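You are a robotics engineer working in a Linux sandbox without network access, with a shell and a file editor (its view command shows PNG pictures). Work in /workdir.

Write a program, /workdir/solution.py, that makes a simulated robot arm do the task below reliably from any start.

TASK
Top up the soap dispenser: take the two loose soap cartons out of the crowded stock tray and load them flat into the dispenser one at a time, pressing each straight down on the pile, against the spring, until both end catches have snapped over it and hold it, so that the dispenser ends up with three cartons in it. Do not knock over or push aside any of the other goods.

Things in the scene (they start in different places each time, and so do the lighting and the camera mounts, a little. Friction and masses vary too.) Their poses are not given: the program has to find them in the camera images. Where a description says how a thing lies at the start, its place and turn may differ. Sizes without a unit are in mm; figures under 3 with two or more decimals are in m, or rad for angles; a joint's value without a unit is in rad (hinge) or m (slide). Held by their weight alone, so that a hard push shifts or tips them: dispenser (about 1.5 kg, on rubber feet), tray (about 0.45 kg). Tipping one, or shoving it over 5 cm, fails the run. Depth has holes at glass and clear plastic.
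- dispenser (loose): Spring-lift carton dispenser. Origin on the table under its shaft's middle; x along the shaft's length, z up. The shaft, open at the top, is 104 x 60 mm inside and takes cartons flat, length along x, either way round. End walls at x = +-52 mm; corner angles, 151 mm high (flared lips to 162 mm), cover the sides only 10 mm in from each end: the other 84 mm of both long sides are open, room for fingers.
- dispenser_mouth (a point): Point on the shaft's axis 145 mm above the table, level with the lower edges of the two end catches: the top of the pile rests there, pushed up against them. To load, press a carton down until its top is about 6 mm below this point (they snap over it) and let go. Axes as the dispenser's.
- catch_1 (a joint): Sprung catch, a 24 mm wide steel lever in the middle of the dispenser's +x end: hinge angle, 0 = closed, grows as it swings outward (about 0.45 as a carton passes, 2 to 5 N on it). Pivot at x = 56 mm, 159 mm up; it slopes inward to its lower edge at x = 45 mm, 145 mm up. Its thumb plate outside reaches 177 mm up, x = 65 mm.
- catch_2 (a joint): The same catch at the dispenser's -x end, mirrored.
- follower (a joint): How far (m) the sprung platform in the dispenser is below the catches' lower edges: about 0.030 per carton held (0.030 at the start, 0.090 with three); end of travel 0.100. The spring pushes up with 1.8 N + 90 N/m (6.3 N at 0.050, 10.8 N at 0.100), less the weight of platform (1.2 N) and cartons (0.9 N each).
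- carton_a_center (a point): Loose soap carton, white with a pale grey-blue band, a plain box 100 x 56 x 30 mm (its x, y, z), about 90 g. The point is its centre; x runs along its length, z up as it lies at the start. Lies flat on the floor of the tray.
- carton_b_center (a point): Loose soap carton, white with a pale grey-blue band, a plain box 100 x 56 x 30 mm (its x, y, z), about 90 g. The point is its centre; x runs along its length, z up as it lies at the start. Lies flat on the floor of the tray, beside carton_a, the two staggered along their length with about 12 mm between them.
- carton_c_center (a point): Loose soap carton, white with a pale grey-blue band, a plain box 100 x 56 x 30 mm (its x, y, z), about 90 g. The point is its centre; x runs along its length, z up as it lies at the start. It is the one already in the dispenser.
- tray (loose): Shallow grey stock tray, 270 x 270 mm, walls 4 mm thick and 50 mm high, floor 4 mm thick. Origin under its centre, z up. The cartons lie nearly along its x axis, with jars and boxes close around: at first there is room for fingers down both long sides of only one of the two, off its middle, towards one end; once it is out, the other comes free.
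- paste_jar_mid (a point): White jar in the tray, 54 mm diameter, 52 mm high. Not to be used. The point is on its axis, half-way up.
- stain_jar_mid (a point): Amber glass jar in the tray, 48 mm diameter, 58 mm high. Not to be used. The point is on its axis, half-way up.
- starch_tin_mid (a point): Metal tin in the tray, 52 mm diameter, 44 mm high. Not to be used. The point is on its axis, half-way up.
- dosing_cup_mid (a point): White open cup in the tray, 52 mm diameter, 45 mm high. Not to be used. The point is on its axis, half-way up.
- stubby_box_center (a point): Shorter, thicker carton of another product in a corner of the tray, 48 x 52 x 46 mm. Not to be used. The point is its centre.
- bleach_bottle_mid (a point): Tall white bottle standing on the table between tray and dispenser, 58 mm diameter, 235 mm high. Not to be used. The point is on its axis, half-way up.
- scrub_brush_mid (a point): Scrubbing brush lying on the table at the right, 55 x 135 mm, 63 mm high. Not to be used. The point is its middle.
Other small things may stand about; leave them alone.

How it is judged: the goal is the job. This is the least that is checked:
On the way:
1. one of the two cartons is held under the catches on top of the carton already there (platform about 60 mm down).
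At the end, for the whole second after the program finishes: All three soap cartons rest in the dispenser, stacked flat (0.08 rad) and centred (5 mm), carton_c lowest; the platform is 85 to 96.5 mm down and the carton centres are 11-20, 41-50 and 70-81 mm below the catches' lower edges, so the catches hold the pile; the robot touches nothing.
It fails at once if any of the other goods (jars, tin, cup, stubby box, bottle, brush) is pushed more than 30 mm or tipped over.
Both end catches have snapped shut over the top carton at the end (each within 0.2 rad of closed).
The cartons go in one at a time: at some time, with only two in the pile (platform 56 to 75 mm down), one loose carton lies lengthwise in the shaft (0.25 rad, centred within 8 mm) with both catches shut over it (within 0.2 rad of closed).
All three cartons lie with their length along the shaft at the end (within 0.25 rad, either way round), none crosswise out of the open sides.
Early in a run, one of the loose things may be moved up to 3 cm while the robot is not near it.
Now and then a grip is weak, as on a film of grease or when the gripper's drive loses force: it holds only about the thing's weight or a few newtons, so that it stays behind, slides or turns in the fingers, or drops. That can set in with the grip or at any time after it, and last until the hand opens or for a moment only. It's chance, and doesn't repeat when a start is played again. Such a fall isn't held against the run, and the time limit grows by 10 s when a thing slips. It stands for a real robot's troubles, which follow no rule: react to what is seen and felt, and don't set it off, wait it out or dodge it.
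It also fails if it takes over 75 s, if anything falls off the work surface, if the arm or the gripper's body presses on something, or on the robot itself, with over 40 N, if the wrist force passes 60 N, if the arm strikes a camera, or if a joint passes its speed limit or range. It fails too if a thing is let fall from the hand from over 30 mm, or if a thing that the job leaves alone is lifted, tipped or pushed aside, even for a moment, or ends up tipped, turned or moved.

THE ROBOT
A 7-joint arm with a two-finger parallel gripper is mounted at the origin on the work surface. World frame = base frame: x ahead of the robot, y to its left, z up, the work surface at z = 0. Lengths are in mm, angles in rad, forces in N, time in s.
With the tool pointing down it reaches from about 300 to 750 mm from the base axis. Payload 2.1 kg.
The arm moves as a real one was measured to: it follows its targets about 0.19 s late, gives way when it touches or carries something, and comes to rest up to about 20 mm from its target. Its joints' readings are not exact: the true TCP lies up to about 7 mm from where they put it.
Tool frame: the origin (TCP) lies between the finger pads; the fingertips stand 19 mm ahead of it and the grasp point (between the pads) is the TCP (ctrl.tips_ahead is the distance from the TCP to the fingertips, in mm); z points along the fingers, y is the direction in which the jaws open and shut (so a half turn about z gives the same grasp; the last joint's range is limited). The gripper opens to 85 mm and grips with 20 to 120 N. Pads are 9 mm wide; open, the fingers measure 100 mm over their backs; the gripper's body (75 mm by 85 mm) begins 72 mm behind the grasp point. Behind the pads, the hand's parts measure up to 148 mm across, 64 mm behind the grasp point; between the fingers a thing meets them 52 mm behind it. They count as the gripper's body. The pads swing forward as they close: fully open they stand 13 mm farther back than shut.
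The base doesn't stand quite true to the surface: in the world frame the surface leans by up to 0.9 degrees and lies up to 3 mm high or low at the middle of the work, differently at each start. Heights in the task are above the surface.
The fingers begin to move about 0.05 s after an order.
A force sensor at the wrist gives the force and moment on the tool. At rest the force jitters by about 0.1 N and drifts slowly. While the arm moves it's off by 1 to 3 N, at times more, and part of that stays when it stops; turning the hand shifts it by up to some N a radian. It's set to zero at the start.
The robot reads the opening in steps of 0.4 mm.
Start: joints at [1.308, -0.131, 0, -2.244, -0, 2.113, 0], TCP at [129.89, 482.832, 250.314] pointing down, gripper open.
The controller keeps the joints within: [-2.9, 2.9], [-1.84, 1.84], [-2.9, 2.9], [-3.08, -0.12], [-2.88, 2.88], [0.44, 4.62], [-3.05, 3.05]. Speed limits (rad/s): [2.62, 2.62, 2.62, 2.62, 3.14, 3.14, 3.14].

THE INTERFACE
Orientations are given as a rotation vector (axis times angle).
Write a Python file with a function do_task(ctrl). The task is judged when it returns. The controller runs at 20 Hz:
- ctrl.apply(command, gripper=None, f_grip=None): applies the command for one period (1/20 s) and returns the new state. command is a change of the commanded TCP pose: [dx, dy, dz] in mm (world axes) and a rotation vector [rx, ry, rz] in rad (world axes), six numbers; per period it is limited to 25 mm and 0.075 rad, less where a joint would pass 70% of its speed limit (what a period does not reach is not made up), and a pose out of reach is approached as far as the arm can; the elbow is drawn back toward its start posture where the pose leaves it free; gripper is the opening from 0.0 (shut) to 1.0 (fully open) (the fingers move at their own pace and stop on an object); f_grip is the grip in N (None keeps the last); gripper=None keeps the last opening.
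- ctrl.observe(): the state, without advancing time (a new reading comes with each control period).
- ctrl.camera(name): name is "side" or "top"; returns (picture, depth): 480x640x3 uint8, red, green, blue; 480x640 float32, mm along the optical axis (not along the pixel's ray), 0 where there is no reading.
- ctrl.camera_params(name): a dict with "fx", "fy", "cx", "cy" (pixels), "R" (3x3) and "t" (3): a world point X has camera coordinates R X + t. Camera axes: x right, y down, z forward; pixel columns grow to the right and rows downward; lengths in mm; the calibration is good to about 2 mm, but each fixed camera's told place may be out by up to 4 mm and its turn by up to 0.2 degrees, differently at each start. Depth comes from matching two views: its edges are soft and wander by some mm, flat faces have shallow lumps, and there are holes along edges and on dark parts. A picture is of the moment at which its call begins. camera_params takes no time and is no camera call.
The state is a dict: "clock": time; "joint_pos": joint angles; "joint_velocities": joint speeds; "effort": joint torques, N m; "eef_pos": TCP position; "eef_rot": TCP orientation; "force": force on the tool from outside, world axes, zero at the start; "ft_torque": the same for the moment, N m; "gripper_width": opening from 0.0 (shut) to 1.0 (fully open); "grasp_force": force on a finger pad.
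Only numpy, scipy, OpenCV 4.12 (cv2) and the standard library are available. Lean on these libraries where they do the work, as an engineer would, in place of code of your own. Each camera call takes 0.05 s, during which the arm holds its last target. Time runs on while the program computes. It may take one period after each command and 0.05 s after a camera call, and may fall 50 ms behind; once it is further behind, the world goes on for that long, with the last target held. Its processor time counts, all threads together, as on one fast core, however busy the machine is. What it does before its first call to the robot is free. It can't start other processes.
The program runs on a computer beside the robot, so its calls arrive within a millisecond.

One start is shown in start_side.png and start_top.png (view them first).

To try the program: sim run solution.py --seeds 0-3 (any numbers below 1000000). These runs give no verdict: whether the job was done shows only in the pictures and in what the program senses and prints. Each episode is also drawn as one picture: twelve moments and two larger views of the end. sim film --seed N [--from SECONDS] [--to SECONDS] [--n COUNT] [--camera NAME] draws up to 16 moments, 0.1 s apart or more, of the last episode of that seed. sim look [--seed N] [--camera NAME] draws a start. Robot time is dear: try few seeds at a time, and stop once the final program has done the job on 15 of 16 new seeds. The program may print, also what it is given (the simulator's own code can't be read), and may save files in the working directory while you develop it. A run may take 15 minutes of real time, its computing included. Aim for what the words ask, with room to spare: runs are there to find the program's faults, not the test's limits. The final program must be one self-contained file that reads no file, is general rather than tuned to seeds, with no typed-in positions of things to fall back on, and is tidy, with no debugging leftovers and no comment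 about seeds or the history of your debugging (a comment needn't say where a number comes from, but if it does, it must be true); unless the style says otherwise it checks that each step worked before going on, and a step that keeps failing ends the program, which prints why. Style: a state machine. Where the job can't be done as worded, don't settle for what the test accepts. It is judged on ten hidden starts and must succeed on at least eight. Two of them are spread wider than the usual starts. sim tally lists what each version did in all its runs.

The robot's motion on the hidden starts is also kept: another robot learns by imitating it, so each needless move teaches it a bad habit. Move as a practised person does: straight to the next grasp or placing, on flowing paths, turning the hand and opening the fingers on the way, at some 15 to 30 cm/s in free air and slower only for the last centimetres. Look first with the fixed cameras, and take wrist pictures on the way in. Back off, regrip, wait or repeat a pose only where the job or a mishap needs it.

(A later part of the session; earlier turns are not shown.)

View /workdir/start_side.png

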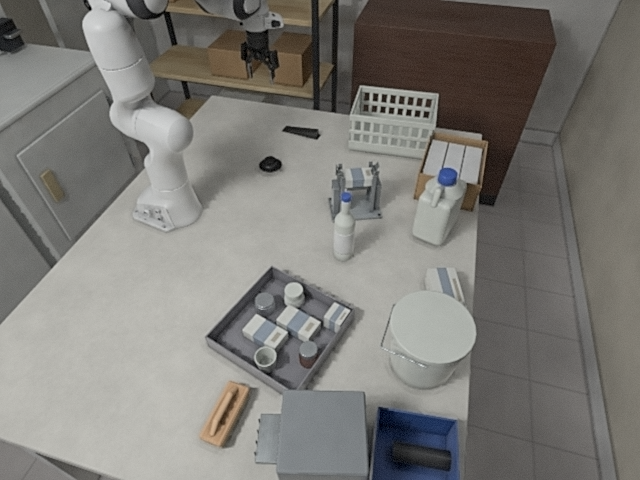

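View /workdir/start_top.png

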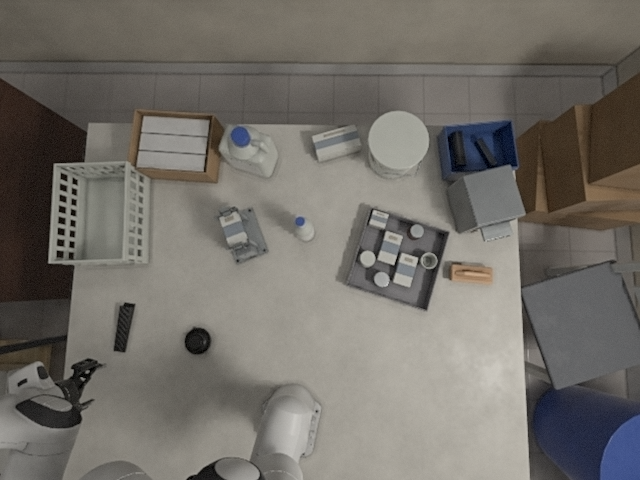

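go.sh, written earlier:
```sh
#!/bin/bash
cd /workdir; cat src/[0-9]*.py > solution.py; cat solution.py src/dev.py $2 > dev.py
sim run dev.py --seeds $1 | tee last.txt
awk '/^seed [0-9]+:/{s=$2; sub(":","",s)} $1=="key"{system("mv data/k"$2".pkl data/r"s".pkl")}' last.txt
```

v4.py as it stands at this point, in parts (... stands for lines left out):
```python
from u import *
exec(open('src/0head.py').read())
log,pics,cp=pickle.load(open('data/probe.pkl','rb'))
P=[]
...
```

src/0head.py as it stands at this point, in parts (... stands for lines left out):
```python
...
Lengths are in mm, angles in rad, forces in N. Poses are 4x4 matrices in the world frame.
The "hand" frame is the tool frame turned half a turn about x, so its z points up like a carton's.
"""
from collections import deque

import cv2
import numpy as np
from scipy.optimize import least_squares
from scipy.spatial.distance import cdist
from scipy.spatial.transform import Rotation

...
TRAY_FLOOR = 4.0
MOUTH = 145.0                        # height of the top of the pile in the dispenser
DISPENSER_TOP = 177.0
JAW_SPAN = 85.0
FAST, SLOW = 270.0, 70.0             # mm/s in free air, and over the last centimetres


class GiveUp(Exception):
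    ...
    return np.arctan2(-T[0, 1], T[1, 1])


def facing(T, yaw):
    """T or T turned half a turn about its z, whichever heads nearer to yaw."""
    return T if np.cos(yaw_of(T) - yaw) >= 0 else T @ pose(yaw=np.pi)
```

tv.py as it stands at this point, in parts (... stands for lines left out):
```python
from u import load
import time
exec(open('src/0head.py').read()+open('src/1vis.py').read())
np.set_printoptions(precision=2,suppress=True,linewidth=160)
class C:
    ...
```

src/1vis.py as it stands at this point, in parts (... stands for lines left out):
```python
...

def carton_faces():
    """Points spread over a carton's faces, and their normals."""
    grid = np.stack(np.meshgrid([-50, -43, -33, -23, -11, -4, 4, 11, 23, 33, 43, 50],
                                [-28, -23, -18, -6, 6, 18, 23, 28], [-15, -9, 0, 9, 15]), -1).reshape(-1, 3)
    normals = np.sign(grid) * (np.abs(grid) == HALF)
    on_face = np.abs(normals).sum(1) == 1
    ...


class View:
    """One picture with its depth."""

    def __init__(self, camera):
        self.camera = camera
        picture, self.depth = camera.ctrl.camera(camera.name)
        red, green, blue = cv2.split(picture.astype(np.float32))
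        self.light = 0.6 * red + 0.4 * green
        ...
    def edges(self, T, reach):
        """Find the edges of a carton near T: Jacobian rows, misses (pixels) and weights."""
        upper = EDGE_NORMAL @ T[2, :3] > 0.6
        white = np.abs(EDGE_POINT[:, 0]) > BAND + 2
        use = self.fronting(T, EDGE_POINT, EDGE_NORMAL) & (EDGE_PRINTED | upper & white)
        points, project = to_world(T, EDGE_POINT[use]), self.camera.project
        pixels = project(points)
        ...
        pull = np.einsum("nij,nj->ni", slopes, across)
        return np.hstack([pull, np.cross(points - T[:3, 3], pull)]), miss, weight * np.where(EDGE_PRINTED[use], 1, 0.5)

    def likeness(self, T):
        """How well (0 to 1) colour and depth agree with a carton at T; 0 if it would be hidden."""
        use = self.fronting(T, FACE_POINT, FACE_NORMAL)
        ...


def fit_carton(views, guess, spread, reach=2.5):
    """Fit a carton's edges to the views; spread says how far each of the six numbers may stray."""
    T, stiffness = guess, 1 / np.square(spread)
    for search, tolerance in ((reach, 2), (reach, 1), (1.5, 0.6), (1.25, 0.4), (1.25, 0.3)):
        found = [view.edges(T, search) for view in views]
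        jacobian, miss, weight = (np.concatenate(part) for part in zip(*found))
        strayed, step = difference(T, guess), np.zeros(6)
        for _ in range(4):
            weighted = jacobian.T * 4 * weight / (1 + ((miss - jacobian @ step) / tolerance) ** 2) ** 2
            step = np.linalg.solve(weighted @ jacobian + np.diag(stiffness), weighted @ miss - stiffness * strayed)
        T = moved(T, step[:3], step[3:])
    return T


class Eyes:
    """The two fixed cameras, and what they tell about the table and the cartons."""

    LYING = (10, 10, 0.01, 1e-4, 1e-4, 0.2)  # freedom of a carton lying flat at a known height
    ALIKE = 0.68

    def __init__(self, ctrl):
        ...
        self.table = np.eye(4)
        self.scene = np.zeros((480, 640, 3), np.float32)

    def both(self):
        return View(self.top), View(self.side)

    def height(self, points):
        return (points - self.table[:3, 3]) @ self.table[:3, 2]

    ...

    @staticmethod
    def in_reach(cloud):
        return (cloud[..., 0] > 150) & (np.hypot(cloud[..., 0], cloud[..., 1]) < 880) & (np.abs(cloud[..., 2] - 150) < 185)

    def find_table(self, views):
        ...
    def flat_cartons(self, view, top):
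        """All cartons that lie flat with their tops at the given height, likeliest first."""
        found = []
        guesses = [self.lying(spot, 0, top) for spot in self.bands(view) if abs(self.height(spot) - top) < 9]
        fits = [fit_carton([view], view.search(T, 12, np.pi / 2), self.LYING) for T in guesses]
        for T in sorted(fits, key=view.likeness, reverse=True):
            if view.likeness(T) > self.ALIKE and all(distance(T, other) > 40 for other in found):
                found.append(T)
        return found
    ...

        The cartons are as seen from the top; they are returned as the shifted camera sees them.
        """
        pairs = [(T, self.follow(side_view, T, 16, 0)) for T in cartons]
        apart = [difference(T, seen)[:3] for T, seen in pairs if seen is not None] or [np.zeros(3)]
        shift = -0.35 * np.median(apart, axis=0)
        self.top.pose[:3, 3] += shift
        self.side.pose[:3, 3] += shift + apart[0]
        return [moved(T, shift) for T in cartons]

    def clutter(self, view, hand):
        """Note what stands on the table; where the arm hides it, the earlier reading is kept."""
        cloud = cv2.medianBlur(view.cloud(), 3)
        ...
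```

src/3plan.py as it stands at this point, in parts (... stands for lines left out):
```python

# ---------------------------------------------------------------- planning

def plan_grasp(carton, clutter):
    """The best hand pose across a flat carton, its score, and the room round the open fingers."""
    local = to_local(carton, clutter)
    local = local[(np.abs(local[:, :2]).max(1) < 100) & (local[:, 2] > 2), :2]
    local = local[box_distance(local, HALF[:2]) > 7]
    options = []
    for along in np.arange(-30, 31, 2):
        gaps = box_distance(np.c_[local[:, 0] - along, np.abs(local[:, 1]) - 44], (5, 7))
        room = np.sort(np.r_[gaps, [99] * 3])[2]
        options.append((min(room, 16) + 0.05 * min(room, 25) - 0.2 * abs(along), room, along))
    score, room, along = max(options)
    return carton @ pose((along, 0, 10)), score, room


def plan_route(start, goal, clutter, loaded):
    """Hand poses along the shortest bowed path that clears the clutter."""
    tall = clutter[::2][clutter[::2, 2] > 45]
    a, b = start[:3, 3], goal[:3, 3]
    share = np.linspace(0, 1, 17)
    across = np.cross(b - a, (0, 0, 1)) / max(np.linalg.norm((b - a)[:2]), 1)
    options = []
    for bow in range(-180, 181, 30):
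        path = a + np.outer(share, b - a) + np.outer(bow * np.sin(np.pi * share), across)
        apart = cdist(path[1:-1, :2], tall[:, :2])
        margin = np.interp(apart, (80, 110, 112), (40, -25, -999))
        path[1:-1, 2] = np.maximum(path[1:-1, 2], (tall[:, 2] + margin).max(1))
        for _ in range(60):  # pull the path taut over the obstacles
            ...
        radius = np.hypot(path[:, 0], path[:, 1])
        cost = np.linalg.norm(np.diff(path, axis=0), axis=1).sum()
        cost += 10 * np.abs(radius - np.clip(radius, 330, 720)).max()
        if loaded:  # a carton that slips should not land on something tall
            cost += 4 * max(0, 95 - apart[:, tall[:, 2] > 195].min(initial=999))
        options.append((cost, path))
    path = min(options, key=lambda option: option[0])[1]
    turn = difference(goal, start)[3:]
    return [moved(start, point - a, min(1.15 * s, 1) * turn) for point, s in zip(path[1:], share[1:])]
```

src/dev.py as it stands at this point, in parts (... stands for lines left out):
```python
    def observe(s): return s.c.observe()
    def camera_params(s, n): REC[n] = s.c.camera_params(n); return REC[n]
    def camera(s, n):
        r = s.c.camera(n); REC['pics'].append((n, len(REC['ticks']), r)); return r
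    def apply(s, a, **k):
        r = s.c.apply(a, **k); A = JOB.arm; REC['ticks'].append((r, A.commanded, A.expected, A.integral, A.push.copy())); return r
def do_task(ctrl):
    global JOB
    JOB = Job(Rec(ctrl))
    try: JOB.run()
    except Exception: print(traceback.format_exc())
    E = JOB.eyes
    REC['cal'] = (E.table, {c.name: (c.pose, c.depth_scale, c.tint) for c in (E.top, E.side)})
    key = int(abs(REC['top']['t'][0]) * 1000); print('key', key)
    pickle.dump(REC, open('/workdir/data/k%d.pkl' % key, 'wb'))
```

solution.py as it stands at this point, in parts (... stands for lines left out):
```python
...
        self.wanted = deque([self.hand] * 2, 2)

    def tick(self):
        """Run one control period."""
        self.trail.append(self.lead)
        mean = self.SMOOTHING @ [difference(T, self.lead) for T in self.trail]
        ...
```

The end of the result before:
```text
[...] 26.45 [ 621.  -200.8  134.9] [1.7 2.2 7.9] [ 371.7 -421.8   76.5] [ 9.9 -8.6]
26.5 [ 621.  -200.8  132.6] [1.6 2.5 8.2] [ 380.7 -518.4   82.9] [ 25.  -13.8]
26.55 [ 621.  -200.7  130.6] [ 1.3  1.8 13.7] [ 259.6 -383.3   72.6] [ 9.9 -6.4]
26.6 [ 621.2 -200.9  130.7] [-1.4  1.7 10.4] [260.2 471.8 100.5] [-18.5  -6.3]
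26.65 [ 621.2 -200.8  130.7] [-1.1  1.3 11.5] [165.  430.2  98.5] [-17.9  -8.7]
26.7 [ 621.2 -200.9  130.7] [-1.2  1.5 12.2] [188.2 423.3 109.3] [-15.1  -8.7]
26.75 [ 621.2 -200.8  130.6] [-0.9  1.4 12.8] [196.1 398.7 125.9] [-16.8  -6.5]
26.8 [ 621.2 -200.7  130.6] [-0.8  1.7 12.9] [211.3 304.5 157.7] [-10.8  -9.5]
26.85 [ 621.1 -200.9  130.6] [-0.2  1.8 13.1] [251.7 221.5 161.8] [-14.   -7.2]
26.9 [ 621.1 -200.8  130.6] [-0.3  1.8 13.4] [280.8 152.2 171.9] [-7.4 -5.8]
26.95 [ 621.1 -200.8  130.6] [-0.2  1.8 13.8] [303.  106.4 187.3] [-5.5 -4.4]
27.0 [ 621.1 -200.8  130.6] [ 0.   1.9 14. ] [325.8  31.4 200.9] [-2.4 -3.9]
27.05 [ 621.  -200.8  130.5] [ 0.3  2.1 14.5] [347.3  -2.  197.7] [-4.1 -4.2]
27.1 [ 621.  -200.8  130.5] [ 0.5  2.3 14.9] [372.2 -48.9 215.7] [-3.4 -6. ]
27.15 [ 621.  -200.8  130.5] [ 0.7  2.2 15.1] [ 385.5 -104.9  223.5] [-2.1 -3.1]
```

```bash
cd /workdir; python3 - <<'E'
s=open('src/0head.py').read().replace("from scipy.optimize import least_squares\n","")
s=s.replace('''def facing(''','''def tilt_of(T):
    return np.arccos(np.clip(T[2, 2], -1, 1))


def facing(''').replace("from collections import deque","from collections import Counter, deque")
open('src/0head.py','w').write(s)

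s=open('src/1vis.py').read()
s=s.replace("-43, -33, -23, -11, -4, 4, 11, 23, 33, 43","-40, -32, -23, -11, -4, 4, 11, 23, 32, 40").replace("-23, -18, -6, 6, 18, 23","-24, -18, -6, 6, 18, 24")
s=s.replace("        white = np.abs(EDGE_POINT[:, 0]) > BAND + 2\n","        along = np.abs(EDGE_POINT[:, 0])\n        white = (along > BAND + 2) & ((along < 42) | (abs(T[2, 0]) > 0.6))  # catches may cover the ends\n")
s=s.replace('''spread says how far each of the six numbers may stray."""
    T, stiffness = guess, 1 / np.square(spread)
''','''spread is how far it may shift and turn on its level axes."""
    axes = np.kron(np.eye(2), pose(yaw=yaw_of(guess))[:3, :3])
    T, stiffness = guess, axes / np.square(spread) @ axes.T
''').replace("np.diag(stiffness), weighted @ miss - stiffness * strayed","stiffness, weighted @ miss - stiffness @ strayed")
s=s.replace('''    def likeness(''','''    def in_sight(self, T):
        """The share of the top of a carton at T that the depth picture shows."""
        gap = self.depth_gap(to_world(T, FACE_POINT[FACE_NORMAL[:, 2] > 0]))
        return (np.abs(gap) < 14).mean()

    def likeness(''')
s=s.replace('''    def both(self):
        return View(self.top), View(self.side)

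''','').replace("ALIKE = 0.68","ALIKE = 0.62")
s=s.replace("fit_carton([view], view.search(T, 12, np.pi / 2), self.LYING) for T in guesses]","fit_carton([view], view.search(T, 16, 0.3), self.LYING) for T in guesses]")
s=s.replace("guesses = [self.lying(spot, 0, top) for spot in self.bands(view) if abs(self.height(spot) - top) < 9]","spots = [spot for spot in self.bands(view) if abs(self.height(spot) - top) < 12]\n        guesses = [view.search(self.lying(spot, 0, top), 12, np.pi / 2) for spot in spots]")
s=s.replace("if view.likeness(T) > self.ALIKE and all(distance(T, other) > 40 for other in found):","new = all(distance(T, other) > 40 for other in found)\n            if new and view.likeness(T) > self.ALIKE and view.in_sight(T) > 0.6:")
s=s.replace("self.follow(side_view, T, 16, 0)","self.follow(side_view, T, 20, 0)")
s=s.replace('''for T, seen in pairs if seen is not None] or [np.zeros(3)]''','''for T, seen in pairs
                 if seen is not None and side_view.in_sight(seen) > 0.55] or [np.zeros(3)]''')
s=s.replace("        return (cloud[..., 0] > 150) & (np.hypot(cloud[..., 0], cloud[..., 1]) < 880) & (np.abs(cloud[..., 2] - 150) < 185)","        x, y, z = np.moveaxis(cloud, -1, 0)\n        return (x > 150) & (x * x + y * y < 880 ** 2) & (z > -35) & (z < Eyes.CEILING)")
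s=s.replace("    ALIKE =","    CEILING = 335                            # only the arm is higher than this\n    ALIKE =")
s=s[:s.index("    def clutter")]+'''    def track(self, views, T):
        """T, or the new pose of that carton if a clear view shows that it has been moved."""
        for view in views:
            found = self.follow(view, T)
            if found is not None and view.in_sight(found) > 0.7:
                slack = 3.5 if view.camera is self.top else 7
                return found if distance(found, T) > slack or abs(difference(found, T)[5]) > 0.025 * slack else T
        return T

    def not_robot(self, view, cloud, hand):
        near_hand = np.hypot(cloud[..., 0] - hand[0, 3], cloud[..., 1] - hand[1, 3]) < 100
        robot = (cloud[..., 2] > np.where(near_hand, hand[2, 3] - 25, self.CEILING)) & (view.depth > 0)
        return (cv2.dilate(robot.astype(np.uint8), np.ones((11, 11))) == 0) & (cloud[..., 2] < self.CEILING)

    def note_scene(self, top_view, hand):
        """Note what stands on the table; where the arm hides it, the earlier reading is kept."""
        cloud = cv2.medianBlur(top_view.cloud(), 3)
        np.copyto(self.scene, cloud, where=self.not_robot(top_view, cloud, hand)[..., None])

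    def forget(self, carton):
        """Take a carton out of the noted scene."""
        near = np.nonzero(np.hypot(self.scene[..., 0] - carton[0, 3], self.scene[..., 1] - carton[1, 3]) < 70)
        inside = box_distance(to_local(carton, self.scene[near]), HALF) < 8
        self.scene[near[0][inside], near[1][inside], 2] = carton[2, 3] - np.abs(carton[2, :3]) @ HALF

    def clutter(self):
        points = self.scene[self.in_reach(self.scene)]
        return points[self.height(points) > 14]

    def fallen_cartons(self, views, hand):
        """Cartons in any attitude that stand out from the noted scene, likeliest first."""
        cloud = cv2.medianBlur(views[0].cloud(), 3)
        risen = (cloud[..., 2] > self.scene[..., 2] + 13) & self.in_reach(cloud) & self.not_robot(views[0], cloud, hand)
        count, labels, boxes, _ = cv2.connectedComponentsWithStats(
            cv2.morphologyEx(risen.astype(np.uint8), cv2.MORPH_OPEN, np.ones((5, 5))))
        found = []
        for label in range(1, count):
            if 100 < boxes[label, cv2.CC_STAT_AREA] < 2000:
                fits = [fit_carton(views, views[0].search(T, 12, 0.15), (6, 6, 3, 0.05, 0.05, 0.15))
                        for T in boxes_under(cloud[labels == label])]
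                found += [(views[0].likeness(T) + views[1].likeness(T), T) for T in fits]
        return [T for score, T in sorted(found, key=lambda item: -item[0]) if score > self.ALIKE]

    def held(self, views, hand, expected):
        """The pose of the carton in the fingers, or None if it cannot be made out."""
        def fit(guess, spread):
            view = max(views, key=lambda view: view.in_sight(guess))
            starts = (guess, view.search(guess, 8))
            return max((fit_carton(views, start, spread) for start in starts), key=score)

        def score(T):
            return max(view.likeness(T) for view in views)

        rigid = fit(expected, (5, 5, 0.7, 1e-4, 1e-4, 1e-4))
        loose = (5, 2, 5, 1e-4, 0.2, 1e-4)
        slipped = fit(rigid, loose)
        if score(slipped) < 0.75:
            pads = hand @ pose((0, 0, -5))
            swung = [pads @ pose((0, 0, drop), pitch=pitch) @ np.linalg.inv(pads) @ expected
                     for pitch in np.arange(-1.6, 1.61, 0.16) for drop in (0, -10)]
            slipped = max(slipped, fit_carton(views, max(swung, key=score), loose), key=score)
        turned = np.linalg.norm(difference(slipped, rigid)[3:])
        best = slipped if turned > 0.1 and score(slipped) > score(rigid) + 0.1 * (turned - 0.2) else rigid
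        return best if score(best) > 0.55 else None


'''
s=s.replace('''class Eyes:''','''def boxes_under(points):
    """The three carton poses, one per kind of face, that put that face on the points' main plane."""
    corners = points[np.random.default_rng(0).integers(len(points), size=(80, 3))]
    normals = np.cross(corners[:, 1] - corners[:, 0], corners[:, 2] - corners[:, 0])
    off_plane = np.abs(((points - corners[:, :1]) * normals[:, None]).sum(-1))
    on_plane = off_plane < 3.5 * np.linalg.norm(normals, axis=1, keepdims=True)
    face = points[on_plane[on_plane.sum(1).argmax()]]
    axes = np.linalg.svd(face - face.mean(0), full_matrices=False)[2]
    normal = axes[2] * np.sign(axes[2, 2])
    middle, size, degrees = cv2.minAreaRect(((face - face.mean(0)) @ axes[:2].T).astype(np.float32))
    angle = np.radians(degrees + 90 * (size[1] > size[0]))
    length = np.array([np.cos(angle), np.sin(angle)]) @ axes[:2]
    plane = pose(face.mean(0) + middle @ axes[:2])
    plane[:3, :3] = np.c_[length, np.cross(normal, length), normal]
    return [plane @ pose((0, 0, -HALF[2])), plane @ pose((0, 0, -HALF[1]), roll=np.pi / 2),
            plane @ pose((0, 0, -HALF[0]), np.pi / 2, np.pi / 2)]


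class Eyes:''')
open('src/1vis.py','w').write(s)
E
cat > src/2arm.py <<'E'
# ---------------------------------------------------------------- the arm

class Arm:
    """Makes the hand follow a smoothed leading pose, in spite of lag, sag and joint friction."""

    LINKS = [(0, 0.333, 0), (0, 0, -1), (0, 0.316, 1), (0.0825, 0, 1),
             (-0.0825, 0.384, -1), (0, 0, 1), (0.088, 0, 1)]  # a (m), d (m), quarter twists
    # Stiffness (SI units) and friction (N m), fitted to recorded motion.
    JOINT_STIFFNESS = np.diag([32, 24, 40, 20, 28, 20, 8])
    FLANGE_STIFFNESS = np.diag([415, 415, 415, 24, 24, 24])
    FRICTION = np.array([0.5, 1.0, 0.4, 0.8, 1.0, 0.6, 0.4])
    KP, KI, KD = 0.3, 2.1, 0.8
    MAX_INTEGRAL = np.array([25, 25, 25, 0.12, 0.12, 0.12])
    TURN_SPEED = 1.0
    SMOOTHING = np.hanning(10)[1:-1] / np.hanning(10).sum()
    TO_MM = np.array([1e3, 1e3, 1e3, 1, 1, 1])

    def __init__(self, ctrl):
        self.ctrl = ctrl
        self._read(ctrl.observe())
        self.opening = JAW_SPAN
        self.commanded = self.hand
        self.integral, self.error, self.turning = np.zeros(6), np.zeros(6), np.zeros(7)
        self.halt()

    def _read(self, state):
        self.clock = state["clock"]
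        self.joints = state["joint_pos"]
        self.force, self.moment = np.array(state["force"]), np.array(state["ft_torque"])
        self.width = state["gripper_width"] * JAW_SPAN
        self.squeeze = state["grasp_force"]
        self.hand = moved(pose(state["eef_pos"]), turn=state["eef_rot"]) @ pose(roll=np.pi)

    def _model(self):
        """The TCP's Jacobian, and how far the TCP gives way per unit of joint torque."""
        T, frames = np.eye(4), []
        for (a, d, twist), angle in zip(self.LINKS, self.joints):
            T = T @ pose((a, 0, 0), roll=twist * np.pi / 2) @ pose((0, 0, d), angle)
            frames.append(T)
        axes, origins = np.array(frames)[:, :3, 2], np.array(frames)[:, :3, 3]
        flange, tcp = (np.vstack([np.cross(axes, point - origins).T, axes.T])
                       for point in (origins[-1] + 0.107 * axes[-1], self.hand[:3, 3] / 1e3))
        stiffness = self.JOINT_STIFFNESS + flange.T @ self.FLANGE_STIFFNESS @ flange
        return tcp, self.TO_MM[:, None] * (tcp @ np.linalg.inv(stiffness))

    def halt(self):
        """Drop what is left of the motion, stop pressing and stay here."""
        self.route = deque()
        self.push = None  # while pressing: the downward force to exert
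        self.lead = self.hand
        self.trail = deque([self.hand] * len(self.SMOOTHING), len(self.SMOOTHING))
        self.forecast = deque([self.hand] * 3, 3)  # where the hand should be now and in the next periods

    def go(self, *legs):
        """Set the route of the leading pose, as (pose, speed) legs."""
        self.route = deque(legs)

    def _advance(self):
        """Move the leading pose on by one period; returns its smoothed version."""
        time = PERIOD
        while self.route and time > 0:
            goal, speed = self.route[0]
            gap = difference(goal, self.lead)
            needed = max(np.linalg.norm(gap[:3]) / speed, np.linalg.norm(gap[3:]) / self.TURN_SPEED, 1e-9)
            self.lead = moved(self.lead, *np.split(gap * min(time / needed, 1), 2))
            time -= needed
            if time >= 0:
                self.route.popleft()
        self.trail.append(self.lead)
        wanted = moved(self.lead, *np.split(self.SMOOTHING @ [difference(T, self.lead) for T in self.trail], 2))
        self.forecast.append(moved(self.forecast[2], *np.split(difference(wanted, self.forecast[2]) / 3, 2)))
        return wanted

    def tick(self):
        """Run one control period."""
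        wanted = self._advance()
        before, velocity = (difference(self.forecast[i + 1], self.forecast[i]) / PERIOD for i in (0, 1))
        error = difference(self.forecast[0], self.hand)
        if self.push is None:
            share = 1 / (1 + (np.linalg.norm(before[:3]) / 80) ** 2)
        else:
            share = np.array([0, 0, 0, 0.5, 0.5, 0])  # in contact, only insist on staying level
        self.integral = np.clip(self.integral + share * self.KI * PERIOD * error, -self.MAX_INTEGRAL, self.MAX_INTEGRAL)

        jacobian, give = self._model()
        joint_speeds = np.linalg.pinv(jacobian) @ ((velocity + 4 * error) / self.TO_MM)
        self.turning = np.clip(self.turning + np.clip(joint_speeds / 0.1, -0.6, 0.6), -1, 1)
        force = 1.6e-3 * (velocity - before)[:3] / PERIOD - (0, 0, self.push or 0)
        torque = 0.8 * self.FRICTION * self.turning + jacobian[:3].T @ force
        offset = self.KP * error + self.KD * (error - self.error) + self.integral + give @ torque
        self.error = error

        step = difference(moved(wanted, offset[:3], offset[3:]), self.commanded)
        step /= max(1, np.linalg.norm(step[:3]) / 24.5, np.linalg.norm(step[3:]) / 0.07)
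        self.commanded = moved(self.commanded, step[:3], step[3:])
        self._read(self.ctrl.apply(step, gripper=self.opening / JAW_SPAN, f_grip=GRIP))

    def photograph(self, camera):
        """Take a picture without breaking the motion; the view notes where the hand was."""
        self._read(self.ctrl.observe())
        view = View(camera, self.hand)
        self._advance()
        self._read(self.ctrl.observe())
        return view

    def finish(self, within):
        """Follow the route until the hand is that near its end, or has had time to get there."""
        while self.route:
            self.tick()
        for _ in range(25):
            if distance(self.hand, self.lead) < within:
                break
            self.tick()


E
python3 - <<'E'
s=open('/workdir/src/1vis.py').read()
s=s.replace('''    """One picture with its depth."""

    def __init__(self, camera):
        self.camera = camera
''','''    """One picture with its depth, and the hand's pose at that moment."""

    def __init__(self, camera, hand):
        self.camera, self.hand = camera, hand
''')
s=s.replace("def not_robot(self, view, cloud, hand):\n","def not_robot(self, view, cloud):\n        hand = view.hand\n").replace("top_view, hand)","top_view)").replace("cloud, hand)","cloud)").replace("def fallen_cartons(self, views, hand)","def fallen_cartons(self, views)")
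a=s.index("    def held(")
s=s[:a]+'''    def held(self, view, in_hand):
        """The carton's pose in the hand as this view shows it, or None if it cannot be made out."""
        expected = view.hand @ in_hand
        firm, slipping = (5, 5, 0.01, 1e-4, 1e-4, 1e-4), (5, 1, 5, 1e-4, 0.2, 1e-4)
        kept = max((fit_carton([view], T, firm) for T in (expected, view.search(expected, 8))), key=view.likeness)
        slipped = fit_carton([view], expected, slipping)
        if view.likeness(slipped) < 0.8:
            pads = pose((0, 0, -5))
            swung = [view.hand @ pads @ pose((0, 0, drop), pitch=pitch) @ np.linalg.inv(pads) @ in_hand
                     for pitch in np.arange(-1.6, 1.61, 0.16) for drop in (0, -10)]
            swung = fit_carton([view], max(swung, key=view.likeness), slipping)
            slipped = max(slipped, swung, key=view.likeness)
        turned = np.linalg.norm(difference(slipped, kept)[3:])
        best = slipped if turned > 0.12 and view.likeness(slipped) > view.likeness(kept) + 0.15 * turned else kept
        return np.linalg.inv(view.hand) @ best if view.likeness(best) > 0.55 else None


'''
open('/workdir/src/1vis.py','w').write(s)
s=open('/workdir/src/0head.py').read().replace("JAW_SPAN = 85.0\n","JAW_SPAN = 85.0\nGRIP = 90.0\n");open('/workdir/src/0head.py','w').write(s)
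s=open('/workdir/src/3plan.py').read().lstrip()
a=s.index("def plan_grasp");b=s.index("def plan_route")
s=s[:a]+'''def plan_grasp(carton, clutter):
    """The hand pose that takes a carton from above, nearest its middle with room for the fingers.

    Returns the pose, its score, and the room (mm) round the open fingers.
    """
    up = np.argmax(np.abs(carton[2, :3]))
    long, short = (axis for axis in range(3) if axis != up)
    frame = pose(carton[:3, 3])
    x, z = carton[:3, long], carton[:3, up] * np.sign(carton[2, up])
    frame[:3, :3] = np.c_[x, np.cross(z, x), z]
    frame = facing(frame, np.arctan2(carton[1, 3], carton[0, 3]) / 2) @ pose((0, 0, HALF[up] - 7))
    local = to_local(frame, clutter)
    local = local[(np.abs(local[:, :2]).max(1) < 100) & (local[:, 2] > -9), :2]
    local = local[box_distance(local, HALF[[long, short]]) > 8]
    options = []
    for along in np.arange(24 - HALF[long], HALF[long] - 23, 2):
        gaps = box_distance(np.c_[local[:, 0] - along, np.abs(local[:, 1]) - HALF[short] - 16], (5, 7))
        room = np.sort(np.r_[gaps, [99] * 3])[2]
        options.append((min(room, 14) + 0.15 * min(room, 25) - 0.17 * abs(along), room, along))
    score, room, along = max(options)
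    return frame @ pose((along, 0, 0)), score, room


'''+s[b:]
s=s.replace("clutter, loaded):",'clutter, hanging=0.0):').replace('"""Hand poses along the shortest bowed path that clears the clutter."""','"""Legs of the shortest bowed path clear of the clutter; hanging is how far a load reaches below the TCP."""')
s=s.replace("(40, -25, -999)","(20 + max(hanging, 20), -25, -999)").replace("if loaded:","if hanging:")
s=s.replace("    tall = clutter[::2][clutter[::2, 2] > 45]\n","    tall = clutter[clutter[:, 2] > 45]\n    tall = tall[np.argsort(-tall[:, 2])]\n    tall = tall[np.unique(np.round(tall[:, :2] / 12) @ (1000, 1), return_index=True)[1]]  # the highest per cell\n")
s=s.replace("return [moved(start, point - a, min(1.15 * s, 1) * turn) for point, s in zip(path[1:], share[1:])]","return [(moved(start, point - a, min(1.15 * s, 1) * turn), FAST if s < 1 else 0.6 * FAST)\n            for point, s in zip(path[1:], share[1:])]")
s=s.replace("    turn = difference(goal, start)[3:]\n","    first, last = (Rotation.from_matrix(T[:3, :3]).as_euler(\"ZYX\") for T in (start, goal))\n").replace("moved(start, point - a, min(1.15 * s, 1) * turn)","pose(point, *(first + min(1.15 * s, 1) * (last - first)))")
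s+='''def plan_set_down(hand, in_hand, clutter, height_of):
    """The hand pose that lays a carton held askew on the nearest free bit of table, so that it ends up flat."""
    level = pose(yaw=yaw_of(hand))
    face = (level @ in_hand)[:3, 2]
    face = face * np.sign(face[2] + 0.1 * face[0] + 1e-9)
    axis = np.cross(face, (0, 0, 1))
    axis /= max(np.linalg.norm(axis), 1e-9)
    most = 0.7 + 0.2 * abs(axis @ level[:3, 1])  # the hand is slimmer across its fingers than along them
    leaning = moved(level, turn=axis * min(np.arccos(min(face[2], 1)), most))
    radius, bearing = np.mgrid[380:600:30, -1.0:1.01:0.08].reshape(2, -1)
    spots = np.c_[radius * np.cos(bearing), radius * np.sin(bearing), 0 * radius]
    room = np.min([cdist(spots + back * leaning[:3, 2], clutter[::7]).min(1) for back in (-50, 50, 150, 280)], 0)
    spot = spots[np.argmax(8 * np.minimum(room, 130) - np.linalg.norm(spots - hand[:3, 3], axis=1))]
    return moved(leaning, spot + (0, 0, hang(leaning, in_hand) - height_of(spot)))


def hang(hand, in_hand):
    """How far a held carton reaches below the TCP."""
    carton = hand @ in_hand
    return hand[2, 3] - carton[2, 3] + np.abs(carton[2, :3]) @ HALF


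'''
open('/workdir/src/3plan.py','w').write(s)
E
cat > src/4job.py <<'E'
# ---------------------------------------------------------------- the job

class Job:
    """The state machine: each state is a method that returns the next one, or None when done."""

    TRIES = 4
    TIME_LIMIT = 73.0

    def __init__(self, ctrl):
        self.eyes = Eyes(ctrl)
        self.arm = Arm(ctrl)
        self.pile = None     # pose of the top carton in the dispenser
        self.loose = []      # poses of the cartons still to be taken, the chosen one first
        self.grasp = None    # hand pose for taking the chosen carton
        self.in_hand = None  # pose of the held carton in the hand's frame
        self.grip_width = 0.0
        self.felt = np.zeros((0, 3))  # obstacles that the fingers have met
        self.loaded = 0
        self.troubles = Counter()

    def run(self):
        state = self.survey
        try:
            while state:
                if self.arm.clock > self.TIME_LIMIT:
                    raise GiveUp("out of time")
                state = state()
            print("Done: both cartons are under the catches.")
        except GiveUp as reason:
            print(f"Stopped with {self.loaded} of 2 cartons loaded: {reason}.")

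    def mishap(self, what, remedy):
        """Count a failed step and return the state that deals with it."""
        print(f"{self.arm.clock:.1f} s: {what}")
        self.troubles[what] += 1
        if self.troubles[what] >= self.TRIES:
            raise GiveUp(f"{what}, {self.TRIES} times")
        return remedy

    # ---- helpers

    def look(self):
        """Pictures from the top and the side camera, taken on the move."""
        top = self.arm.photograph(self.eyes.top)
        self.arm.tick()
        return top, self.arm.photograph(self.eyes.side)

    def update_loose(self, views):
        """Bring the loose cartons and the scene up to date; True if a carton has been moved."""
        known, self.loose = self.loose, [self.eyes.track(views, T) for T in self.loose]
        gone = [old for old, new in zip(known, self.loose) if new is not old]
        for old in gone:
            self.eyes.forget(old)
        self.arm.tick()
        self.eyes.note_scene(views[0])
        return bool(gone)

    def head_for_carton(self):
        """Choose the carton with the most finger room and extend the route down to its grasp."""
        arm, clutter = self.arm, np.vstack([self.eyes.clutter(), self.felt])
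        plans = [plan_grasp(T, np.vstack([clutter] + [to_world(other, EDGE_POINT) for other in self.loose
                                                      if other is not T])) for T in self.loose]
        best = np.argmax([score for _, score, _ in plans])
        self.loose.insert(0, self.loose.pop(best))
        self.grasp = plans[best][0]
        self.grip_width = 2 * np.abs(self.grasp[:3, 1] @ self.loose[0][:3, :3]) @ HALF
        arm.opening = min(self.grip_width + 29, JAW_SPAN)
        start = arm.route[-1][0] if arm.route else arm.lead
        arm.go(*arm.route, *plan_route(start, self.grasp @ pose((0, 0, 85)), clutter),
               (self.grasp @ pose((0, 0, 35)), 150), (self.grasp, SLOW))

    def head_for_dispenser(self, *first_legs):
        arm = self.arm
        hover = raised(self.pile, 82) @ np.linalg.inv(self.in_hand)
        start = first_legs[-1][0] if first_legs else arm.lead
        arm.go(*first_legs, *plan_route(start, hover, self.eyes.clutter(), hang(start, self.in_hand)))

    def dropped(self):
        return self.arm.width < self.grip_width - 12

    def inspect_grip(self, view):
        """The carton's pose in the hand as seen, or None; a turn in the fingers is taken over at once."""
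        seen = self.eyes.held(view, self.in_hand)
        if seen is not None and np.linalg.norm(difference(seen, self.in_hand)[3:]) > 0.05:
            self.in_hand = seen
        return seen

    def grip_trouble(self):
        """The state that deals with a carton that has slipped, if it has."""
        if self.dropped():
            return self.mishap("the carton slipped out of the fingers", self.find_again)
        if tilt_of(self.in_hand) > 0.3:
            return self.mishap("the carton is askew in the fingers", self.set_down)
        return None

    def let_go(self, lift):
        arm = self.arm
        arm.halt()
        arm.tick()
        arm.opening = min(self.grip_width + 29, JAW_SPAN)
        arm.tick()
        arm.go((raised(arm.lead, lift), 200))

    # ---- states

    def survey(self):
        """Find the table, the dispenser and the two loose cartons."""
        eyes, views = self.eyes, self.look()
        eyes.find_table(views)
        piles = eyes.flat_cartons(views[0], MOUTH)
        loose = eyes.flat_cartons(views[0], TRAY_FLOOR + 2 * HALF[2])
        if not piles or len(loose) < 2:
            return self.mishap("could not find the dispenser and both cartons", self.survey)
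        pile, *self.loose = eyes.align_cameras(views[1], piles[:1] + loose[:2])
        self.pile = facing(pile, np.arctan2(pile[1, 3], pile[0, 3]) / 2)
        eyes.note_scene(views[0])
        self.head_for_carton()
        return self.reach

    def reach(self):
        """Follow the route down round the carton, checking on the way that it is still there."""
        arm, checks = self.arm, [230, 125]
        forces, deadline = deque([arm.force], 8), arm.clock + 10
        while arm.route or distance(arm.hand, self.grasp) > 5:
            arm.tick()
            away = distance(arm.hand, self.grasp)
            if checks and away < checks[0]:
                checks = [check for check in checks if check < away - 40]
                if self.update_loose(self.look()):
                    arm.go()
                    self.head_for_carton()
                    return self.mishap("a carton has been moved", self.reach)
            if arm.force[2] - np.median(forces, 0)[2] > 6 and away < 90 or arm.clock > deadline:
                if away < 10:
                    arm.halt()
                    break
                self.felt = np.vstack([self.felt, to_world(arm.hand, np.array([(0, -46, 0), (0, 46, 0)] * 3))])
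                self.let_go(70)
                self.head_for_carton()
                return self.mishap("the fingers were stopped on the way down", self.reach)
            forces.append(arm.force)
        return self.grip

    def grip(self):
        """Close the fingers and check that they hold the carton."""
        arm = self.arm
        arm.opening = 0
        for _ in range(14):
            width = arm.width
            arm.tick()
            if arm.squeeze > 0.5 * GRIP and abs(arm.width - width) < 1:
                break
        carton = self.loose.pop(0)
        self.eyes.forget(carton)
        if abs(arm.width - self.grip_width + 3) > 7:
            self.let_go(70)
            arm.finish(30)
            return self.mishap("the fingers did not close on the carton", self.find_again)
        # The pads centre and square the carton; its other coordinates stay as they were seen.
        self.in_hand = np.linalg.inv(self.grasp) @ carton
        if abs(self.in_hand[2, 2]) > 0.9:
            self.in_hand = np.eye(4)
        self.in_hand[:3, 3] = to_local(arm.hand, carton[:3, 3]) * (1, 0, 1)
        return self.carry

    def carry(self):
        """Lift the carton out and bring it over the dispenser, watching the grip and the dispenser."""
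        arm, eyes, start = self.arm, self.eyes, self.arm.hand
        self.head_for_dispenser((raised(arm.lead, 75 if eyes.height(start[:3, 3]) < MOUTH else 40), 200))
        lifted = checked = False
        while arm.route:
            arm.tick()
            if not lifted and distance(arm.hand, start) > 35:
                lifted = True
                self.inspect_grip(arm.photograph(eyes.side))
            elif lifted and not checked and distance(arm.hand, self.pile) < 230:
                checked, views = True, self.look()
                known, self.pile = self.pile, eyes.track(views, self.pile)
                arm.tick()
                self.inspect_grip(views[1])
                if self.pile is not known:
                    self.head_for_dispenser()
            if trouble := self.grip_trouble():
                return trouble
        return self.line_up

    def line_up(self):
        """Sink to just above the lips, steering by where the cameras see the carton."""
        arm, eyes = self.arm, self.eyes
        places, cameras = [], deque([eyes.top, eyes.side, eyes.side, eyes.side])
        for count in range(60):
            height = 74 if len(cameras) > 1 else 54
            goal = raised(self.pile, height) @ np.linalg.inv(self.in_hand)
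            arm.go((goal, SLOW))
            arm.tick()
            gap = difference(arm.hand, goal)
            if cameras and np.linalg.norm(gap[:2]) < 45:
                before = self.in_hand
                seen = self.inspect_grip(arm.photograph(cameras.popleft()))
                if seen is not None:
                    places = (places if self.in_hand is before else []) + [seen[:3, 3]]
                    self.in_hand[:3, 3] = np.median(places, 0)
            if trouble := self.grip_trouble():
                return trouble
            if not cameras and gap[2] < 14 and np.linalg.norm(gap[:2]) < 1.5 + 0.05 * count:
                return self.press
        return self.mishap("the carton could not be lined up with the shaft", self.back_off)

    def press(self):
        """Press the carton down past the catches, yielding sideways to the shaft."""
        arm = self.arm
        seat = self.pile @ np.linalg.inv(self.in_hand)  # hand pose with the carton's top at the catches
        wanted = 11.0 if self.loaded == 0 else 9.5
        rest, stalled, load = [], 0, 0.0
        for _ in range(140):
            depth = seat[2, 3] - arm.hand[2, 3]
            if depth < -50 or not rest:
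                rest.append(np.r_[arm.force, arm.moment])
            force, moment = np.split(np.r_[arm.force, arm.moment] - np.median(rest, 0), 2)
            at_end_stop = self.loaded == 1 and depth > 4 and force[2] > 18 and stalled > 1
            if depth > wanted or at_end_stop:
                return self.release
            if self.dropped():
                self.let_go(70)
                arm.finish(30)
                return self.grip_trouble() or self.find_again
            if force[2] > 45 or stalled > 40:
                break

            if arm.push is not None or force[2] > 2.5:
                load += 0.6 * (force[2] - load)
                arm.push = np.clip(0.95 * min(load, force[2] + 2), 0, 32 if depth < 0 else 16)
                twist = moment[2] - np.cross(arm.hand[:3, :3] @ self.in_hand[:3, 3] / 1e3, force)[2]
                carton = moved(seat @ self.in_hand, 0.15 * np.clip(force, -4, 4) * (1, 1, 0), (0, 0, 0.004 * twist))
                if distance(carton, self.pile) < 12:
                    seat = carton @ np.linalg.inv(self.in_hand)
            ahead = min(16, 0.5 * (wanted - depth) + 5 + 0.5 * stalled)  # the lead sets the speed
            arm.go((raised(seat, -depth - ahead), 150))
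            arm.tick()
            stalled = stalled + 1 if seat[2, 3] - arm.hand[2, 3] - depth < 0.25 else max(stalled - 3, 0)
        return self.mishap("the carton jammed in the dispenser's mouth", self.back_off)

    def back_off(self):
        """Lift the held carton clear of the lips for another try."""
        arm = self.arm
        arm.halt()
        arm.go((raised(arm.hand, self.pile[2, 3] + 74 - (arm.hand @ self.in_hand)[2, 3]), 100))
        arm.finish(8)
        return self.line_up

    def release(self):
        """Let go and leave, checking on the way that the catches hold the pile."""
        arm, eyes, start = self.arm, self.eyes, self.arm.hand
        self.let_go(90)
        if self.loose:
            self.head_for_carton()
        for _ in range(40):
            if distance(arm.hand, start) < 75:
                arm.tick()
        views = self.look()
        proud = self.carton_on_catches(views)
        if proud is not None:
            arm.go()
            self.retake(proud)
            return self.mishap("the catches did not take the carton", self.reach)
        self.loaded += 1
        if self.loaded < 2:
            return self.reach
        arm.finish(3)
        return None

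    def carton_on_catches(self, views):
        """The pose of a carton lying on top of the dispenser's catches, or None."""
        if max(view.in_sight(self.pile) for view in views) > 0.5:
            return None
        above = raised(self.pile, 34)
        view = max(views, key=lambda view: view.in_sight(above))
        found = fit_carton(views, above, (3, 1.5, 6, 0.01, 0.1, 0.01), reach=4)
        return found if view.in_sight(found) > 0.3 and view.likeness(found) > 0.5 else None

    def retake(self, carton):
        """Head for this carton before any other."""
        others, self.loose = self.loose, [carton]
        self.head_for_carton()
        self.loose += others

    def find_again(self):
        """Look for a lost carton; if the arm hides it, draw the hand back and look again."""
        arm, eyes = self.arm, self.eyes
        arm.opening = JAW_SPAN
        arm.go((raised(arm.lead, max(110 - arm.lead[2, 3], 0)), 200))
        for _ in range(10):  # the carton comes to rest
            arm.tick()
        bearing = np.arctan2(arm.hand[1, 3], arm.hand[0, 3])
        side = np.copysign(1, bearing + 0.3)
        for lookout in (None, bearing + 0.35 * side, 1.2 * side, -1.2 * side):
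            if lookout is not None:
                goal = pose((340 * np.cos(lookout), 340 * np.sin(lookout), 260), lookout / 2)
                arm.go(*plan_route(arm.lead, goal, eyes.clutter()))
                arm.finish(25)
            views = self.look()
            self.loose = [eyes.track(views, T) for T in self.loose]
            found = [self.carton_on_catches(views), *eyes.flat_cartons(views[0], 2 * HALF[2] + TRAY_FLOOR / 2),
                     *eyes.fallen_cartons(views)]
            for carton in found:
                if carton is not None and all(distance(carton, other) > 25 for other in self.loose):
                    eyes.note_scene(views[0])
                    self.retake(carton)
                    return self.reach
        raise GiveUp("the lost carton is nowhere to be seen")

    def set_down(self):
        """Lay a carton that is askew in the fingers on the table, to take it afresh."""
        arm, clutter = self.arm, self.eyes.clutter()
        place = plan_set_down(arm.hand, self.in_hand, clutter, self.eyes.height)
        hanging = max(hang(arm.lead, self.in_hand), hang(place, self.in_hand))
        start = raised(arm.lead, max(85 + hanging - arm.lead[2, 3], 0))
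        arm.go((start, 200), *plan_route(start, raised(place, 70), clutter, hanging), (raised(place, 20), 120))
        arm.finish(15)
        rest = arm.force[2]
        arm.go((raised(place, -10), 35))
        for _ in range(35):
            if arm.force[2] - rest < 3.5 and not self.dropped():
                arm.tick()
        self.let_go(0)
        arm.go((arm.lead @ pose((0, 0, 70)), 120), (pose(raised(arm.lead, 150)[:3, 3], yaw_of(arm.lead)), 200))
        arm.finish(30)
        return self.find_again


def do_task(ctrl):
    Job(ctrl).run()
E
python3 - <<'E'
s=open('/workdir/src/dev.py').read()
s=s.replace("A.expected, A.integral, A.push.copy()","A.forecast[1], A.integral, A.push").replace("(n, len(REC['ticks']), r))","(n, len(REC['ticks']), r, JOB.arm.hand))")
s=s.replace("    pickle.dump(REC","    REC['pics'] = [(n, k, (cv2.imencode('.png', r[0])[1], cv2.imencode('.png', np.round(r[1]).astype(np.uint16))[1]), h) for n, k, r, h in REC['pics'][:70]]\n    pickle.dump(REC")
s=s.replace("def do_task",'''def wrap(name):
    f = getattr(Job, name)
    def g(self):
        mark(name, dict(pile=self.pile, loose=list(self.loose), in_hand=None if self.in_hand is None else self.in_hand.copy(), grasp=self.grasp)); t = self.arm.clock; k = len(REC['ticks'])
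        r = f(self); TL.append('%s %.1f' % (name, t))
        if name == 'grip': print('grip', self.in_hand[:3, 3] if self.in_hand is not None else None, 'err', difference(self.arm.hand, self.grasp)[:3], 'w %.1f sq %.0f' % (self.arm.width, self.arm.squeeze))
        if name == 'press':
            F = np.array([x[0]['force'] for x in REC['ticks'][k:]]); C = self.arm.hand @ self.in_hand
            print('PRESS', '%.1fs' % (self.arm.clock - t), 'end', to_local(self.pile, C[:3, 3]), (difference(C, self.pile)[3:] * 1e3).round(), 'peak', abs(F).max(0).round(), 'last', F[-1].round(1))
        return r
    setattr(Job, name, g)
TL = []
for n in 'survey reach grip carry line_up press back_off release find_again set_down'.split(): wrap(n)
_h = Eyes.held
def held(s, v, ih):
    r = _h(s, v, ih); mark('held', (ih.copy(), None if r is None else r.copy(), v.hand))
    print(' ', v.camera.name[0], None if r is None else '%s %.2f %.2f' % (r[:3, 3].round(1), tilt_of(r), v.likeness(v.hand @ r)), end=';'); return r
Eyes.held = held
def do_task''').replace("    E = JOB.eyes","    print(', '.join(TL))\n    E = JOB.eyes")
open('/workdir/src/dev.py','w').write(s)
E
cat >> an.py <<'E'
def rec(sd):
    R=pickle.load(open(f'data/r{sd}.pkl','rb'));R['pics']=[(n,k,(cv2.imdecode(r[0],-1),cv2.imdecode(r[1],-1).astype(np.float32)),h) for n,k,r,h in R['pics']]
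    class C:
        camera_params=lambda s,n:R[n]
        def camera(s,n):return R['pics'][s.i][2]
    c=C();E=Eyes(c);E.table=R['cal'][0]
    for cam in(E.top,E.side):cam.pose,cam.depth_scale,cam.tint=R['cal'][1][cam.name]
    def view(i):
        c.i=i;v=View(getattr(E,R['pics'][i][0]),R['pics'][i][3]);v.im=R['pics'][i][2][0];return v
    return R,E,view
E
cat > tr.py <<'E'
exec(open('an.py').read())
R=pickle.load(open(f'data/r{sys.argv[1]}.pkl','rb'))
for s,c,e,I,p in R['ticks'][::int(sys.argv[4])]:
    if float(sys.argv[2])<s['clock']<float(sys.argv[3]):H=hand(s);print(round(s['clock'],2),s['eef_pos'],difference(H,e)*[1,1,1,1e3,1e3,1e3],'F',s['force']@H[:3,:3],p and round(p,1),round(s['gripper_width']*85,1),round(s['grasp_force']))
E
./go.sh 0-2
```

```text
seed 0: ran (21.87 s, 0.57 s of it while the program computed)
  peaks (forces smoothed over 0.04 s; joint_speed as a share of its limit): {'wrist_N': 11.66, 'joint_speed': 0.29}
  printed:
    grip [-16.4   -0.    -7.61] err [ 1.95  1.43 -0.3 ] w 52.5 sq 94
      s [-18.8  -1.4  -7.6] 0.00 0.77;  s [-16.2   3.8  -7.6] 0.00 0.78;  t None;  s [-16.    5.4  -7.7] 0.00 0.64;  s [-16.    5.4  -7.7] 0.00 0.75;  s [-16.    5.3  -7.7] 0.00 0.74;PRESS 2.1s end [  0.66   0.58 -11.61] [3. 2. 2.] peak [2. 3. 9.] last [ 1.4 -1.4  6.1]
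    grip [-2.44  0.   -9.25] err [2.41 0.6  1.26] w 52.2 sq 94
      s [-3.6  4.8 -9.3] 0.00 0.60;  s [-3.6  6.3 -9.4] 0.00 0.80;  t None;  s [-3.5  5.7 -9.3] 0.00 0.82;  s [-3.4 14.1 -9.3] 0.00 0.83;  s [-3.4  5.7 -9.3] 0.00 0.80;PRESS 2.1s end [-1.37  0.41 -9.58] [ 0. -2.  1.] peak [ 3.  2. 10.] last [ 0.7 -2.2  7.6]
    Done: both cartons are under the catches.
    survey 0.1, reach 0.2, grip 3.4, carry 3.7, line_up 6.5, press 7.2, release 9.3, reach 10.3, grip 13.1, carry 13.4, line_up 15.8, press 16.9, release 19.0
    key 135628
seed 1: ran (21.43 s, 0.58 s of it while the program computed)
  peaks (forces smoothed over 0.04 s; joint_speed as a share of its limit): {'wrist_N': 17.03, 'joint_speed': 0.26}
  printed:
    grip [-25.72   0.    -7.14] err [ 1.85 -1.2  -0.71] w 52.5 sq 93
      s [-24.1   7.8  -7.1] 0.00 0.78;  s [-22.    6.6  -7.2] 0.00 0.78;  t [-22.4   4.   -7.1] 0.00 0.94;  s [-21.3   6.9  -7.1] 0.00 0.84;  s [-21.4   7.2  -7.1] 0.00 0.85;  s [-21.6   7.3  -7.2] 0.00 0.80;PRESS 1.9s end [  2.07   0.41 -11.42] [ -2.   1. -22.] peak [ 1.  2. 18.] last [-0.3 -0.1  5.1]
    grip [-1.04  0.   -8.8 ] err [ 1.37 -1.95  0.79] w 52.2 sq 94
      s [ 1.6 10.1 -8.8] 0.00 0.81;  s [ 2.4  9.7 -8.8] 0.00 0.79;  t None;  s [ 2.3  9.9 -8.8] 0.00 0.79;  s [ 2.1 10.1 -8.8] 0.00 0.84;  s [ 2.1 10.4 -8.8] 0.00 0.83;PRESS 1.9s end [ 1.37  0.17 -9.73] [-1. -4.  3.] peak [ 3.  2. 12.] last [-0.3 -0.2  7.5]
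    Done: both cartons are under the catches.
    survey 0.0, reach 0.1, grip 4.6, carry 5.0, line_up 6.8, press 7.8, release 9.7, reach 10.7, grip 13.2, carry 13.5, line_up 15.7, press 16.7, release 18.6
    key 115296
seed 2: ran (22.02 s, 0.52 s of it while the program computed)
  peaks (forces smoothed over 0.04 s; joint_speed as a share of its limit): {'wrist_N': 9.67, 'joint_speed': 0.27}
  printed:
    grip [-19.23  -0.    -7.21] err [ 1.61  1.07 -0.78] w 52.5 sq 94
      s [-16.8  -0.   -7.2] 0.00 0.82;  s [-16.1   6.   -7.3] 0.00 0.85;  t None;  s [-15.5   8.2  -7.3] 0.00 0.82;  s [-14.2   9.9  -7.3] 0.00 0.85;  s [-14.4   7.   -7.3] 0.00 0.81;PRESS 2.1s end [  0.87   0.77 -11.25] [ 2.  6. -7.] peak [2. 1. 8.] last [-0.9 -0.1  5.3]
    grip [-1.29 -0.   -9.16] err [1.44 0.43 1.18] w 52.2 sq 94
      s [ 0.7  1.8 -9.2] 0.00 0.83;  s [ 1.4  7.3 -9.2] 0.00 0.78;  t None;  s [ 3.5  8.  -9.2] 0.00 0.85;  s [ 3.2  9.3 -9.2] 0.00 0.82;  s [ 3.3  8.9 -9.2] 0.00 0.83;PRESS 2.1s end [ 1.16  1.52 -9.95] [2. 2. 4.] peak [2. 2. 9.] last [-0.5  0.2  6.9]
    Done: both cartons are under the catches.
    survey 0.0, reach 0.1, grip 3.3, carry 3.7, line_up 6.2, press 7.2, release 9.3, reach 10.3, grip 13.2, carry 13.5, line_up 16.1, press 17.0, release 19.1
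    key 147695
seed 0 drawn, picture: /workdir/pics/film_37_0.png
seed 1 drawn, picture: /workdir/pics/film_37_1.png
seed 2 drawn, picture: /workdir/pics/film_37_2.png
3 run
```

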